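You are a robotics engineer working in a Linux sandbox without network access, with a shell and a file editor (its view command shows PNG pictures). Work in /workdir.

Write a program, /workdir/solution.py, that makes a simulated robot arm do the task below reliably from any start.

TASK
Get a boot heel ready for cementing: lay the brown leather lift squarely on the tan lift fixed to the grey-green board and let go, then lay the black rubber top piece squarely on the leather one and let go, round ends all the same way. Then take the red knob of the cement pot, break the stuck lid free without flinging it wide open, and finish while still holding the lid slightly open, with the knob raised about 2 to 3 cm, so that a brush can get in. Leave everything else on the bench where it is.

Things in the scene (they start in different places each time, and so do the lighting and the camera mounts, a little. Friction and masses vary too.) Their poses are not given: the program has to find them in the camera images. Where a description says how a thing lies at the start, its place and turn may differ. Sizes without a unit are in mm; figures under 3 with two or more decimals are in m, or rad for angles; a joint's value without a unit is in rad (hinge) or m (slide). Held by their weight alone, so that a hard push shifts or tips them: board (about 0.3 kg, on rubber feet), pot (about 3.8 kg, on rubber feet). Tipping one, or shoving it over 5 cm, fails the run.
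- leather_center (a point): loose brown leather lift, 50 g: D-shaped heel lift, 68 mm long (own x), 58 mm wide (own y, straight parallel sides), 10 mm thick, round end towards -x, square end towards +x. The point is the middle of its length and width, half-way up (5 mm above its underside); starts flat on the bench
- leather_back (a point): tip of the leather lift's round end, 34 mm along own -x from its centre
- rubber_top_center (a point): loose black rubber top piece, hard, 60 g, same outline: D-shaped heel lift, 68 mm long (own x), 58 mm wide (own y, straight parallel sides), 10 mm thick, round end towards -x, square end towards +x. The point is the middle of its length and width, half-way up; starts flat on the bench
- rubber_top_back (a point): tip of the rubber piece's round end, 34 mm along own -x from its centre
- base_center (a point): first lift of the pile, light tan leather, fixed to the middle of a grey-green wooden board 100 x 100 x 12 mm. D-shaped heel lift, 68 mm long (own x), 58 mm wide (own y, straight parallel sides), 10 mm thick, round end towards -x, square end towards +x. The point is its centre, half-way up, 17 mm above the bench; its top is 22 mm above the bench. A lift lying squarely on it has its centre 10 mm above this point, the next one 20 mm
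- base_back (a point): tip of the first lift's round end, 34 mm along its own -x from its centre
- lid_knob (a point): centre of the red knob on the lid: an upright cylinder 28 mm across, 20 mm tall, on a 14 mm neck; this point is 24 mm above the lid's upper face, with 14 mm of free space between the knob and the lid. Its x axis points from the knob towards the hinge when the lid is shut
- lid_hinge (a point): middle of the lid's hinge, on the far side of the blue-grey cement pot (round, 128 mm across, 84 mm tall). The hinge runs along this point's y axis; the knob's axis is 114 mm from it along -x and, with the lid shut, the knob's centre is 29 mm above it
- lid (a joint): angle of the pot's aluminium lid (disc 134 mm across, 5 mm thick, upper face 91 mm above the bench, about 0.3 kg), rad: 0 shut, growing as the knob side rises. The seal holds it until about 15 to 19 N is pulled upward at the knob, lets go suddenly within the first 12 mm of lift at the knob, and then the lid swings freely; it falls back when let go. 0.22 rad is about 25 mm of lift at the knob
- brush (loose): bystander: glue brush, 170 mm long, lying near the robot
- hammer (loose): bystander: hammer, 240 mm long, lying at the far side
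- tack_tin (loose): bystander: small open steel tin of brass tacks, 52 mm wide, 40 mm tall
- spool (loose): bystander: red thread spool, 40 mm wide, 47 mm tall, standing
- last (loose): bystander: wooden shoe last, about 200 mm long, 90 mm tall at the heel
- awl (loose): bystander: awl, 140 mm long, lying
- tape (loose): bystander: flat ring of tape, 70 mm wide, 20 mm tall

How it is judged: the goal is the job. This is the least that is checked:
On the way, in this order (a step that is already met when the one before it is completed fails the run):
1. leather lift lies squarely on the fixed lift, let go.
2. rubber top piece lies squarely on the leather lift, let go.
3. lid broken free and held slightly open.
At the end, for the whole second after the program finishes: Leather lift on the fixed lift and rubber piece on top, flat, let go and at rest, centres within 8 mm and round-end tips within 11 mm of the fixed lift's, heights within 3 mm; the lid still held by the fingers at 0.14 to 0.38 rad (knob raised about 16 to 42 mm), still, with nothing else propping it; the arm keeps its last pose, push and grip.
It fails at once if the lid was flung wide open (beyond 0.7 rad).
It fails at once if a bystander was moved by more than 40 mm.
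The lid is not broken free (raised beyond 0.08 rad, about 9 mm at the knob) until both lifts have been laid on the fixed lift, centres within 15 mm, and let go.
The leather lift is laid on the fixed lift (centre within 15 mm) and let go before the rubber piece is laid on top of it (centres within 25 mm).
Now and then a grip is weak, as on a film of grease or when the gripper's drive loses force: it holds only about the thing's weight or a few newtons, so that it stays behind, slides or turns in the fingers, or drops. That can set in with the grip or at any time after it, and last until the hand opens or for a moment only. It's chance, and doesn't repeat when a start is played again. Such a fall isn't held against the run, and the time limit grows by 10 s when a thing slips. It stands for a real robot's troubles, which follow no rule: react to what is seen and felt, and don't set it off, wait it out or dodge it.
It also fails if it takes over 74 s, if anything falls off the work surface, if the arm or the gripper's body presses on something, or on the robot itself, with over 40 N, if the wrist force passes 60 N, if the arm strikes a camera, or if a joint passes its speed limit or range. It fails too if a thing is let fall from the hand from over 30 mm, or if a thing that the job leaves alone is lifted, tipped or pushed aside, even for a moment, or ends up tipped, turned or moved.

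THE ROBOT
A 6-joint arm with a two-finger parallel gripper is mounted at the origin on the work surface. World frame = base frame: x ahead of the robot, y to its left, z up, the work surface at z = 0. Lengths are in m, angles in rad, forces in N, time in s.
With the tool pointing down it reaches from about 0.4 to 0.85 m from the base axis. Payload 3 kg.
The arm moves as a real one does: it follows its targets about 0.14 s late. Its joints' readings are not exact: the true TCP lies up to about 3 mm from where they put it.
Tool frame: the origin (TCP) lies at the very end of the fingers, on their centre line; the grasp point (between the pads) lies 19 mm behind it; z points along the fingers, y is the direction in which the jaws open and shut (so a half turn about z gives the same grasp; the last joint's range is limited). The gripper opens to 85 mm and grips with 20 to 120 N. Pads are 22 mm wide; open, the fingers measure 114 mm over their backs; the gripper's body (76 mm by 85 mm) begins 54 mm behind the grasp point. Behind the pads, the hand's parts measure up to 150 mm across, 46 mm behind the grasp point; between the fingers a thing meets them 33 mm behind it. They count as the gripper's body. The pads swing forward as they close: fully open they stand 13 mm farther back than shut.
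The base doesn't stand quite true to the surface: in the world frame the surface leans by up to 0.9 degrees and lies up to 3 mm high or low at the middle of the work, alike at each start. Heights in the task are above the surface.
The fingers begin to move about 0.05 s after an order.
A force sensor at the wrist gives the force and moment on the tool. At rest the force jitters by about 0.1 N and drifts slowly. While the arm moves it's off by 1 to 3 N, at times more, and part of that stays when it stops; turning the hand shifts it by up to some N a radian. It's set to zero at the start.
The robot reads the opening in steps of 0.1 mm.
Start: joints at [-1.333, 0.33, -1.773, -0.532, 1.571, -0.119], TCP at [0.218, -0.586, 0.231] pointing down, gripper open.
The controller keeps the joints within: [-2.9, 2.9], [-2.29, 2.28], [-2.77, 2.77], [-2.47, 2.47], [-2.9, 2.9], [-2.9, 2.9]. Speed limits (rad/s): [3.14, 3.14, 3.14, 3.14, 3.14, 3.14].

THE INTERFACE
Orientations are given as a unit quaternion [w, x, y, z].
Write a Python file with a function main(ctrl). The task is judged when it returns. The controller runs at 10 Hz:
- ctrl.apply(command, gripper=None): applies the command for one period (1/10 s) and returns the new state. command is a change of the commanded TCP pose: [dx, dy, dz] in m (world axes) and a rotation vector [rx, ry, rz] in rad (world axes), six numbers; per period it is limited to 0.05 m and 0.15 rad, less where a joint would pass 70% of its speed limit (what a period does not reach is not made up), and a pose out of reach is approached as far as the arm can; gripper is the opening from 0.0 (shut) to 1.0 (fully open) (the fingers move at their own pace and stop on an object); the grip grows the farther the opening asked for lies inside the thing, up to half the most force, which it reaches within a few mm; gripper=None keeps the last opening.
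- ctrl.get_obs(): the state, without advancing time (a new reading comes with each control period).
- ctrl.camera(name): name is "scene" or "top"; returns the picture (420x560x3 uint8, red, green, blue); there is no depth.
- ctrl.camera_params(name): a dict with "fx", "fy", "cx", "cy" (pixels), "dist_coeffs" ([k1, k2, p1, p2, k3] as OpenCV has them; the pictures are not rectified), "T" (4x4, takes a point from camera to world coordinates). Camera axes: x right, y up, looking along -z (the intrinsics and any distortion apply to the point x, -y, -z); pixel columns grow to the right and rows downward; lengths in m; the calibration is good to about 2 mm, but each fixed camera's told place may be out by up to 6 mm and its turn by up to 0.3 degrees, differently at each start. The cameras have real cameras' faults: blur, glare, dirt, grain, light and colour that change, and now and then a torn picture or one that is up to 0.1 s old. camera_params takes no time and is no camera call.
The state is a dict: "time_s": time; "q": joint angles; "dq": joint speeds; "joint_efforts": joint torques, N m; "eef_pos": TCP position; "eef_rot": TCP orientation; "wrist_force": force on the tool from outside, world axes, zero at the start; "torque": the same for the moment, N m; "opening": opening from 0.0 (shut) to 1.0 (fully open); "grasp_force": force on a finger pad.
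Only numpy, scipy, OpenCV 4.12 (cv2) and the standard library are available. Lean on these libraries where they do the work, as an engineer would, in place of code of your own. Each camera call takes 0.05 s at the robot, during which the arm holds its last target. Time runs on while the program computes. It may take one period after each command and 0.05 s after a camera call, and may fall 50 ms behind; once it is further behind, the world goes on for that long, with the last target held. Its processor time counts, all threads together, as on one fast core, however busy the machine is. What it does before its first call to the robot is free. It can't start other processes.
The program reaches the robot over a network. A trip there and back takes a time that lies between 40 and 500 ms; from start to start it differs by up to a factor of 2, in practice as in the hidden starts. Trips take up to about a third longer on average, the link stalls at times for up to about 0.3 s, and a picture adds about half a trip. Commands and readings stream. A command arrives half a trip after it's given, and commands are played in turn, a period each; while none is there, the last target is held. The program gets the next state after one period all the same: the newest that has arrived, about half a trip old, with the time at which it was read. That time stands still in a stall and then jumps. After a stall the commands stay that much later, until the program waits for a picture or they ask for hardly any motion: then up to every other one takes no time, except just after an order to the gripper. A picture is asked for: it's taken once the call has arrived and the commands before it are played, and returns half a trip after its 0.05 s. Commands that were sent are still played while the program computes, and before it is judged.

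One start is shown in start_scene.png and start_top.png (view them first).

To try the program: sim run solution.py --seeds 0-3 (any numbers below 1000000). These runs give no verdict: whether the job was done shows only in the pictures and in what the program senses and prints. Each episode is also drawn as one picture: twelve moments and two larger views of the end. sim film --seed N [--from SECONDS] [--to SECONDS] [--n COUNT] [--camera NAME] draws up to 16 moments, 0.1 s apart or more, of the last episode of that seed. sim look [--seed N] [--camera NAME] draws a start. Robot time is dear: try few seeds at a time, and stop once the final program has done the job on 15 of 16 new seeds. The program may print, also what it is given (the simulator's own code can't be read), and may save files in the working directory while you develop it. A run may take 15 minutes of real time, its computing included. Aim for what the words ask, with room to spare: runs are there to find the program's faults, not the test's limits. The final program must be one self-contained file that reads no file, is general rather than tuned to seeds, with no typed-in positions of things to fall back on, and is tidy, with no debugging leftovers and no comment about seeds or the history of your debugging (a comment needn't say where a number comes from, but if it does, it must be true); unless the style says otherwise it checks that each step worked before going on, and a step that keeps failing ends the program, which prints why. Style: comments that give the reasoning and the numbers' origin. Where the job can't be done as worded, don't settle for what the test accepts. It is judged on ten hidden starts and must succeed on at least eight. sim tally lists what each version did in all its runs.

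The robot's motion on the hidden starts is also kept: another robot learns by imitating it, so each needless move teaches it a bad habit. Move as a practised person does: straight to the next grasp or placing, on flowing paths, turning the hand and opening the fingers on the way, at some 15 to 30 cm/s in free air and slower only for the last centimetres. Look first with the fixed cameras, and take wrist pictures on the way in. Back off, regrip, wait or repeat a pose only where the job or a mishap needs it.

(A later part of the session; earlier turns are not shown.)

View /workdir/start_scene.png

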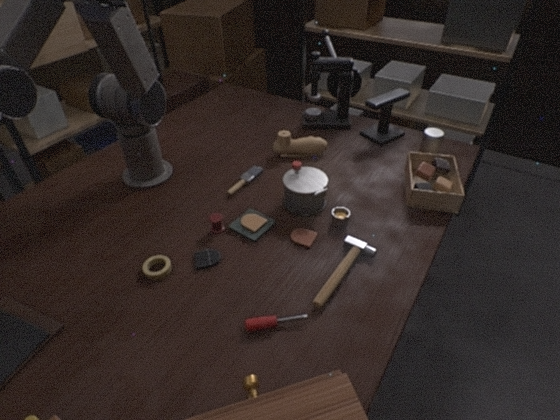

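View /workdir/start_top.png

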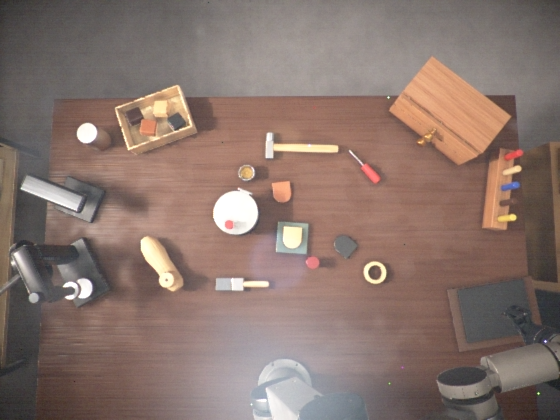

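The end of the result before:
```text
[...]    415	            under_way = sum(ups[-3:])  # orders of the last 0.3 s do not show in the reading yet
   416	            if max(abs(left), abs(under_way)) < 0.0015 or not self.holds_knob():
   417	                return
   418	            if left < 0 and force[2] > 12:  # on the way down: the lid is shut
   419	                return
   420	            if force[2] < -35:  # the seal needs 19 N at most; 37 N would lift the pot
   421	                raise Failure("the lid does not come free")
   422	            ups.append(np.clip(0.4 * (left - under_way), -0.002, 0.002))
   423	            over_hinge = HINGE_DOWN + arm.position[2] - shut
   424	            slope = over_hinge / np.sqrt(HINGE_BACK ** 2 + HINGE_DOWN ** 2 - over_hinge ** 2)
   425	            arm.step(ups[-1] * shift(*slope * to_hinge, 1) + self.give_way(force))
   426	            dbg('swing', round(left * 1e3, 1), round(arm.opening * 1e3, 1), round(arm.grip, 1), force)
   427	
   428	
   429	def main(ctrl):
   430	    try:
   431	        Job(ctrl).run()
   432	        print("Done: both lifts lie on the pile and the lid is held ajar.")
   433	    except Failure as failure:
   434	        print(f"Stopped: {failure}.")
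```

```bash
cd /workdir && cat dev/logger.py dev/inject1.py dev/v6.py dev/v2.py; sim tally | tail -40; ls log | tail -50
```

```text

# ---- dev-only logging wrapper ----
import pickle as _pk, os as _os
class _Log:
    def __init__(s,c):
        s.c=c; s.p={n:c.camera_params(n) for n in('top','scene')}
        s.name='/workdir/log/%s_%d'%(_TAG,int(abs(s.p['top']['T'][0,3]*1e6))%100000); print('log',s.name)
        s.f=open(s.name+'.pkl','wb'); s.w(('params',s.p))
    def w(s,x): _pk.dump(x,s.f); s.f.flush()
    def get_obs(s): return s.c.get_obs()
    def camera_params(s,n): return s.c.camera_params(n)
    def camera(s,n):
        im=s.c.camera(n); s.w(('im',n,im,s.c.get_obs())); return im
    def apply(s,cmd,gripper=None):
        o=s.c.apply(cmd,gripper); s.w(('step',np.array(cmd),gripper,o)); return o
_main=main
def main(ctrl):
    _main(_Log(ctrl))

# ---- dev-only fault injection: first placings go wrong, first knob grip is let slide
_n={'leather':0,'rubber':0,'knob':0}; _lay=Job.lay; _sw=Job.swing_lid
def lay(s,piece,g):
    _n[piece]+=1; k=int(s.world.top.told[0,3]*1e6)%2
    if _n[piece]==1:
        off={('leather',0):[.006,-.004,0,.1],('rubber',0):[.01,-.05,0,.5],('leather',1):[-.03,-.06,0,-.4],('rubber',1):[-.012,.008,0,-.3]}[piece,k]
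        print('INJECT',piece,off); g=g._replace(place=g.place+np.r_[off,0,0])
    return _lay(s,piece,g)
def sw(s,shut,goal,u):
    if int(s.world.top.told[0,3]*1e6)%2==0: return _sw(s,shut,goal,u)
    _n['knob']+=1
    if _n['knob']==1:
        print('INJECT knob slide'); s.arm.wait(2,.0315); s.arm.run(np.tile([0,0,.002,0,0,0],(6,1))); s.arm.wait(2); s.arm.wait(2,KNOB_SQUEEZE)
    return _sw(s,shut,goal,u)
Job.lay=lay; Job.swing_lid=sw
import sys,glob,time,pickle; sys.path.insert(0,'dev')
import numpy as np
np.set_printoptions(precision=1,suppress=True,linewidth=200)
OUT=[]
def dbg(*a): OUT.append(a)
exec(open('dev/part_vision.py').read()+open('dev/part_world.py').read())
class C:
    def __init__(s,d): s.d=d; s.k=0
    def camera_params(s,n): return s.d['p'][n]
    def camera(s,n):
        s.k+=1; l=[im for m,im in s.d['im'] if m==n]; return l[s.k%len(l)]
ims=[]
for f in sorted(glob.glob(sys.argv[1])):
    w=World(C(pickle.load(open(f,'rb')))); OUT.clear(); t=time.process_time()
    try: w.survey()
    except Failure as e: print(f,e,OUT); continue
    print(f,'%.2f'%(time.process_time()-t),[o[1] for o in OUT],[(m.pose_in(w.top)-m.pose_in(w.scene))*[1e3,1e3,57.3] for m in w.landmarks].__repr__().replace('array',''),round(1e3*np.linalg.norm(w.pose('knob')-w.seen['lid'].pose_in(w.top)),1))
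    L,a,b=cv2.split(w.top.sample(w.top.picture,above_bench(PLAN,.02))); g=L-a/3+b/3
    im=np.clip(np.exp(cv2.merge([g-b,g,g+a]))-20,0,255).astype('u1')
    ij=((w.clutter_places()-PLAN[0,0])/CELL+.5).astype(int).clip(0,np.array(im.shape[:2])-1); im[ij[:,0],ij[:,1]]=(im[ij[:,0],ij[:,1]]*.3+[170,80,0])
    for k in('base',)+PIECES: cv2.polylines(im,[((placed(LIFT,w.pose(k))-PLAN[0,0])/CELL+.5).astype('i4')[:,::-1].copy()],True,(0,255,0) if k!='rubber' else (0,255,255))
    cv2.circle(im,tuple(int(v) for v in ((w.pose('knob')[:2]-PLAN[0,0])/CELL+.5)[::-1]),4,(0,0,255))
    ims.append(im[::-1,::-1])
while len(ims)%6: ims.append(ims[0]*0)
cv2.imwrite('/tmp/h.png',np.vstack([np.hstack(ims[i:i+6]) for i in range(0,len(ims),6)]))
import sys; sys.path.insert(0,'dev')
from lg import *
np.set_printoptions(precision=2,suppress=True,linewidth=220)
L=read(sys.argv[1]); st=[x for x in L if x[0]=='step']; p=np.cumsum([x[1][:3] for x in st],0)+L[1][3]['eef_pos']
for i,(x,q) in enumerate(zip(st,p)):
    o=x[3]
    if float(sys.argv[2])<o['time_s']<float(sys.argv[3]): print('%.2f'%o['time_s'],x[1][[0,1,2,5]]*1e3,q*1e3,(o['eef_pos']-q)*1e3,o['wrist_force'],o['dq'],'%.1f %.1f'%(o['opening']*85,o['grasp_force']))
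version 1, dev/probe.py: 24 runs, on seeds 0-23; peak wrist force 0 N, highest fall 0 mm, largest shift of a thing to be left alone 0 mm
version 2, dev/touch.py: 3 runs, on seeds 0,8,10; peak wrist force 62 N, highest fall 0 mm, largest shift of a thing to be left alone 0 mm
version 3, dev/touch.py: 1 runs, on seeds 0; peak wrist force 35 N, highest fall 0 mm, largest shift of a thing to be left alone 0 mm
version 4, dev/run_exp1.py: 2 runs, on seeds 0-1; peak wrist force 32 N, highest fall 0 mm, largest shift of a thing to be left alone 0 mm
version 5, dev/run.py: 2 runs, on seeds 0-1; peak wrist force 50 N, highest fall 0 mm, largest shift of a thing to be left alone 0 mm
version 6, dev/run.py: 2 runs, on seeds 0-1; peak wrist force 32 N, highest fall 0 mm, largest shift of a thing to be left alone 0 mm
version 7, dev/run.py: 4 runs, on seeds 1-4; peak wrist force 43 N, highest fall 0 mm, largest shift of a thing to be left alone 0 mm
version 8, dev/run.py: 6 runs, on seeds 5-10; peak wrist force 36 N, highest fall 0 mm, largest shift of a thing to be left alone 0 mm
version 9, dev/run.py: 2 runs, on seeds 0-1; peak wrist force 28 N, highest fall 4 mm, largest shift of a thing to be left alone 0 mm
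version 10, dev/run.py: 2 runs, on seeds 0-1; peak wrist force 24 N, highest fall 4 mm, largest shift of a thing to be left alone 0 mm
version 11, dev/probe.py: 36 runs, on seeds 100-135; peak wrist force 0 N, highest fall 0 mm, largest shift of a thing to be left alone 0 mm
version 12, dev/run.py: 1 runs, on seeds 1; peak wrist force 26 N, highest fall 4 mm, largest shift of a thing to be left alone 0 mm
The program as it stands hasn't run.
a_17678.pkl
a_35183.pkl
b_17678.pkl
b_18734.pkl
b_29107.pkl
b_42137.pkl
c_14474.pkl
c_27631.pkl
c_28044.pkl
c_49631.pkl
c_54485.pkl
c_54798.pkl
e1_17678.pkl
e1_35183.pkl
i_17678.pkl
i_35183.pkl
j_17678.pkl
j_35183.pkl
k_17678.pkl
```

```bash
cd /workdir && cat dev/t15.py; cat dev/lg.py; cat dev/replay.py
```

```text
import sys; sys.argv=[0,'none']
exec(open('dev/v6.py').read().split('ims=[]')[0])
bm=best_match; M=[]
def best_match(grid,m,allowed):
    P,S=bm(grid,m,allowed); p=list(P.values())[0]; M.append(((P,S),bm(grid,m,allowed&(np.linalg.norm(grid-p[:2],axis=-1)>.045)))); return P,S
def rgb(p):
    L,a,b=cv2.split(p); g=L-a/3+b/3; return np.exp(cv2.merge([g-b,g,g+a]))
sol=lambda q:prism(placed(LIFT,q),0,.01); R=[]; ims=[]
for f in sorted(glob.glob('data/*.pkl')):
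    M.clear(); w=World(C(pickle.load(open(f,'rb')))); w.survey()
    for k in(1,2):
        r=[]
        for P,S in M[k]:
            g=0
            for c in w.cameras:
                q=refine(c,sol,P[c]); W=Patchwork(c,c.silhouette(sol(q),3)); g+=W.cost([])-W.cost(sol(q))
            r+=[np.mean(list(S.values())),g]
        R.append((r[0]-r[2],f[5:11],k,r))
    if f[5:11] in('q54482','q19155','q44782'):
        ims.append(np.vstack([(lambda im:((im-im.min())/(np.percentile(im,99)-im.min())*255).clip(0,255).astype('u1')[::-1,::-1])(rgb(c.sample(c.picture,above_bench(PLAN,.01)))) for c in w.cameras]))
for r in sorted(R)[:8]: print(r[1:3],np.round(r[3],2).tolist())
print(min(r[3][1] for r in R),max(r[3][3] for r in R),min(r[3][1]-r[3][3] for r in R))
cv2.imwrite('/tmp/h.png',cv2.resize(np.hstack(ims),None,fx=2,fy=2))
import pickle,numpy as np
def read(f):
    out=[];h=open(f,'rb')
    while True:
        try: out.append(pickle.load(h))
        except EOFError: return out
import sys,glob,time,pickle; sys.path.insert(0,'dev')
from lg import *
np.set_printoptions(precision=1,suppress=True,linewidth=200)
ON=False
def dbg(*a):
    if ON: print('   ',*a)
exec(open('dev/part_vision.py').read()+open('dev/part_world.py').read())
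class C:
    def __init__(s,L): s.p=L[0][1]; s.ims=[x for x in L if x[0]=='im']; s.q=None; s.o=s.ims[0][3]; s.k={'top':0,'scene':0}
    def camera_params(s,n): return s.p[n]
    def get_obs(s): return s.o
    def camera(s,n):
        if s.q is not None: s.o=s.q[3]; return s.q[2]
        s.k[n]+=1; return [x for x in s.ims if x[1]==n][s.k[n]-1][2]
def load(f):
    global ON
    ON=False; c=C(read(f)); w=World(c); w.survey(); ON=True; return c,w
```

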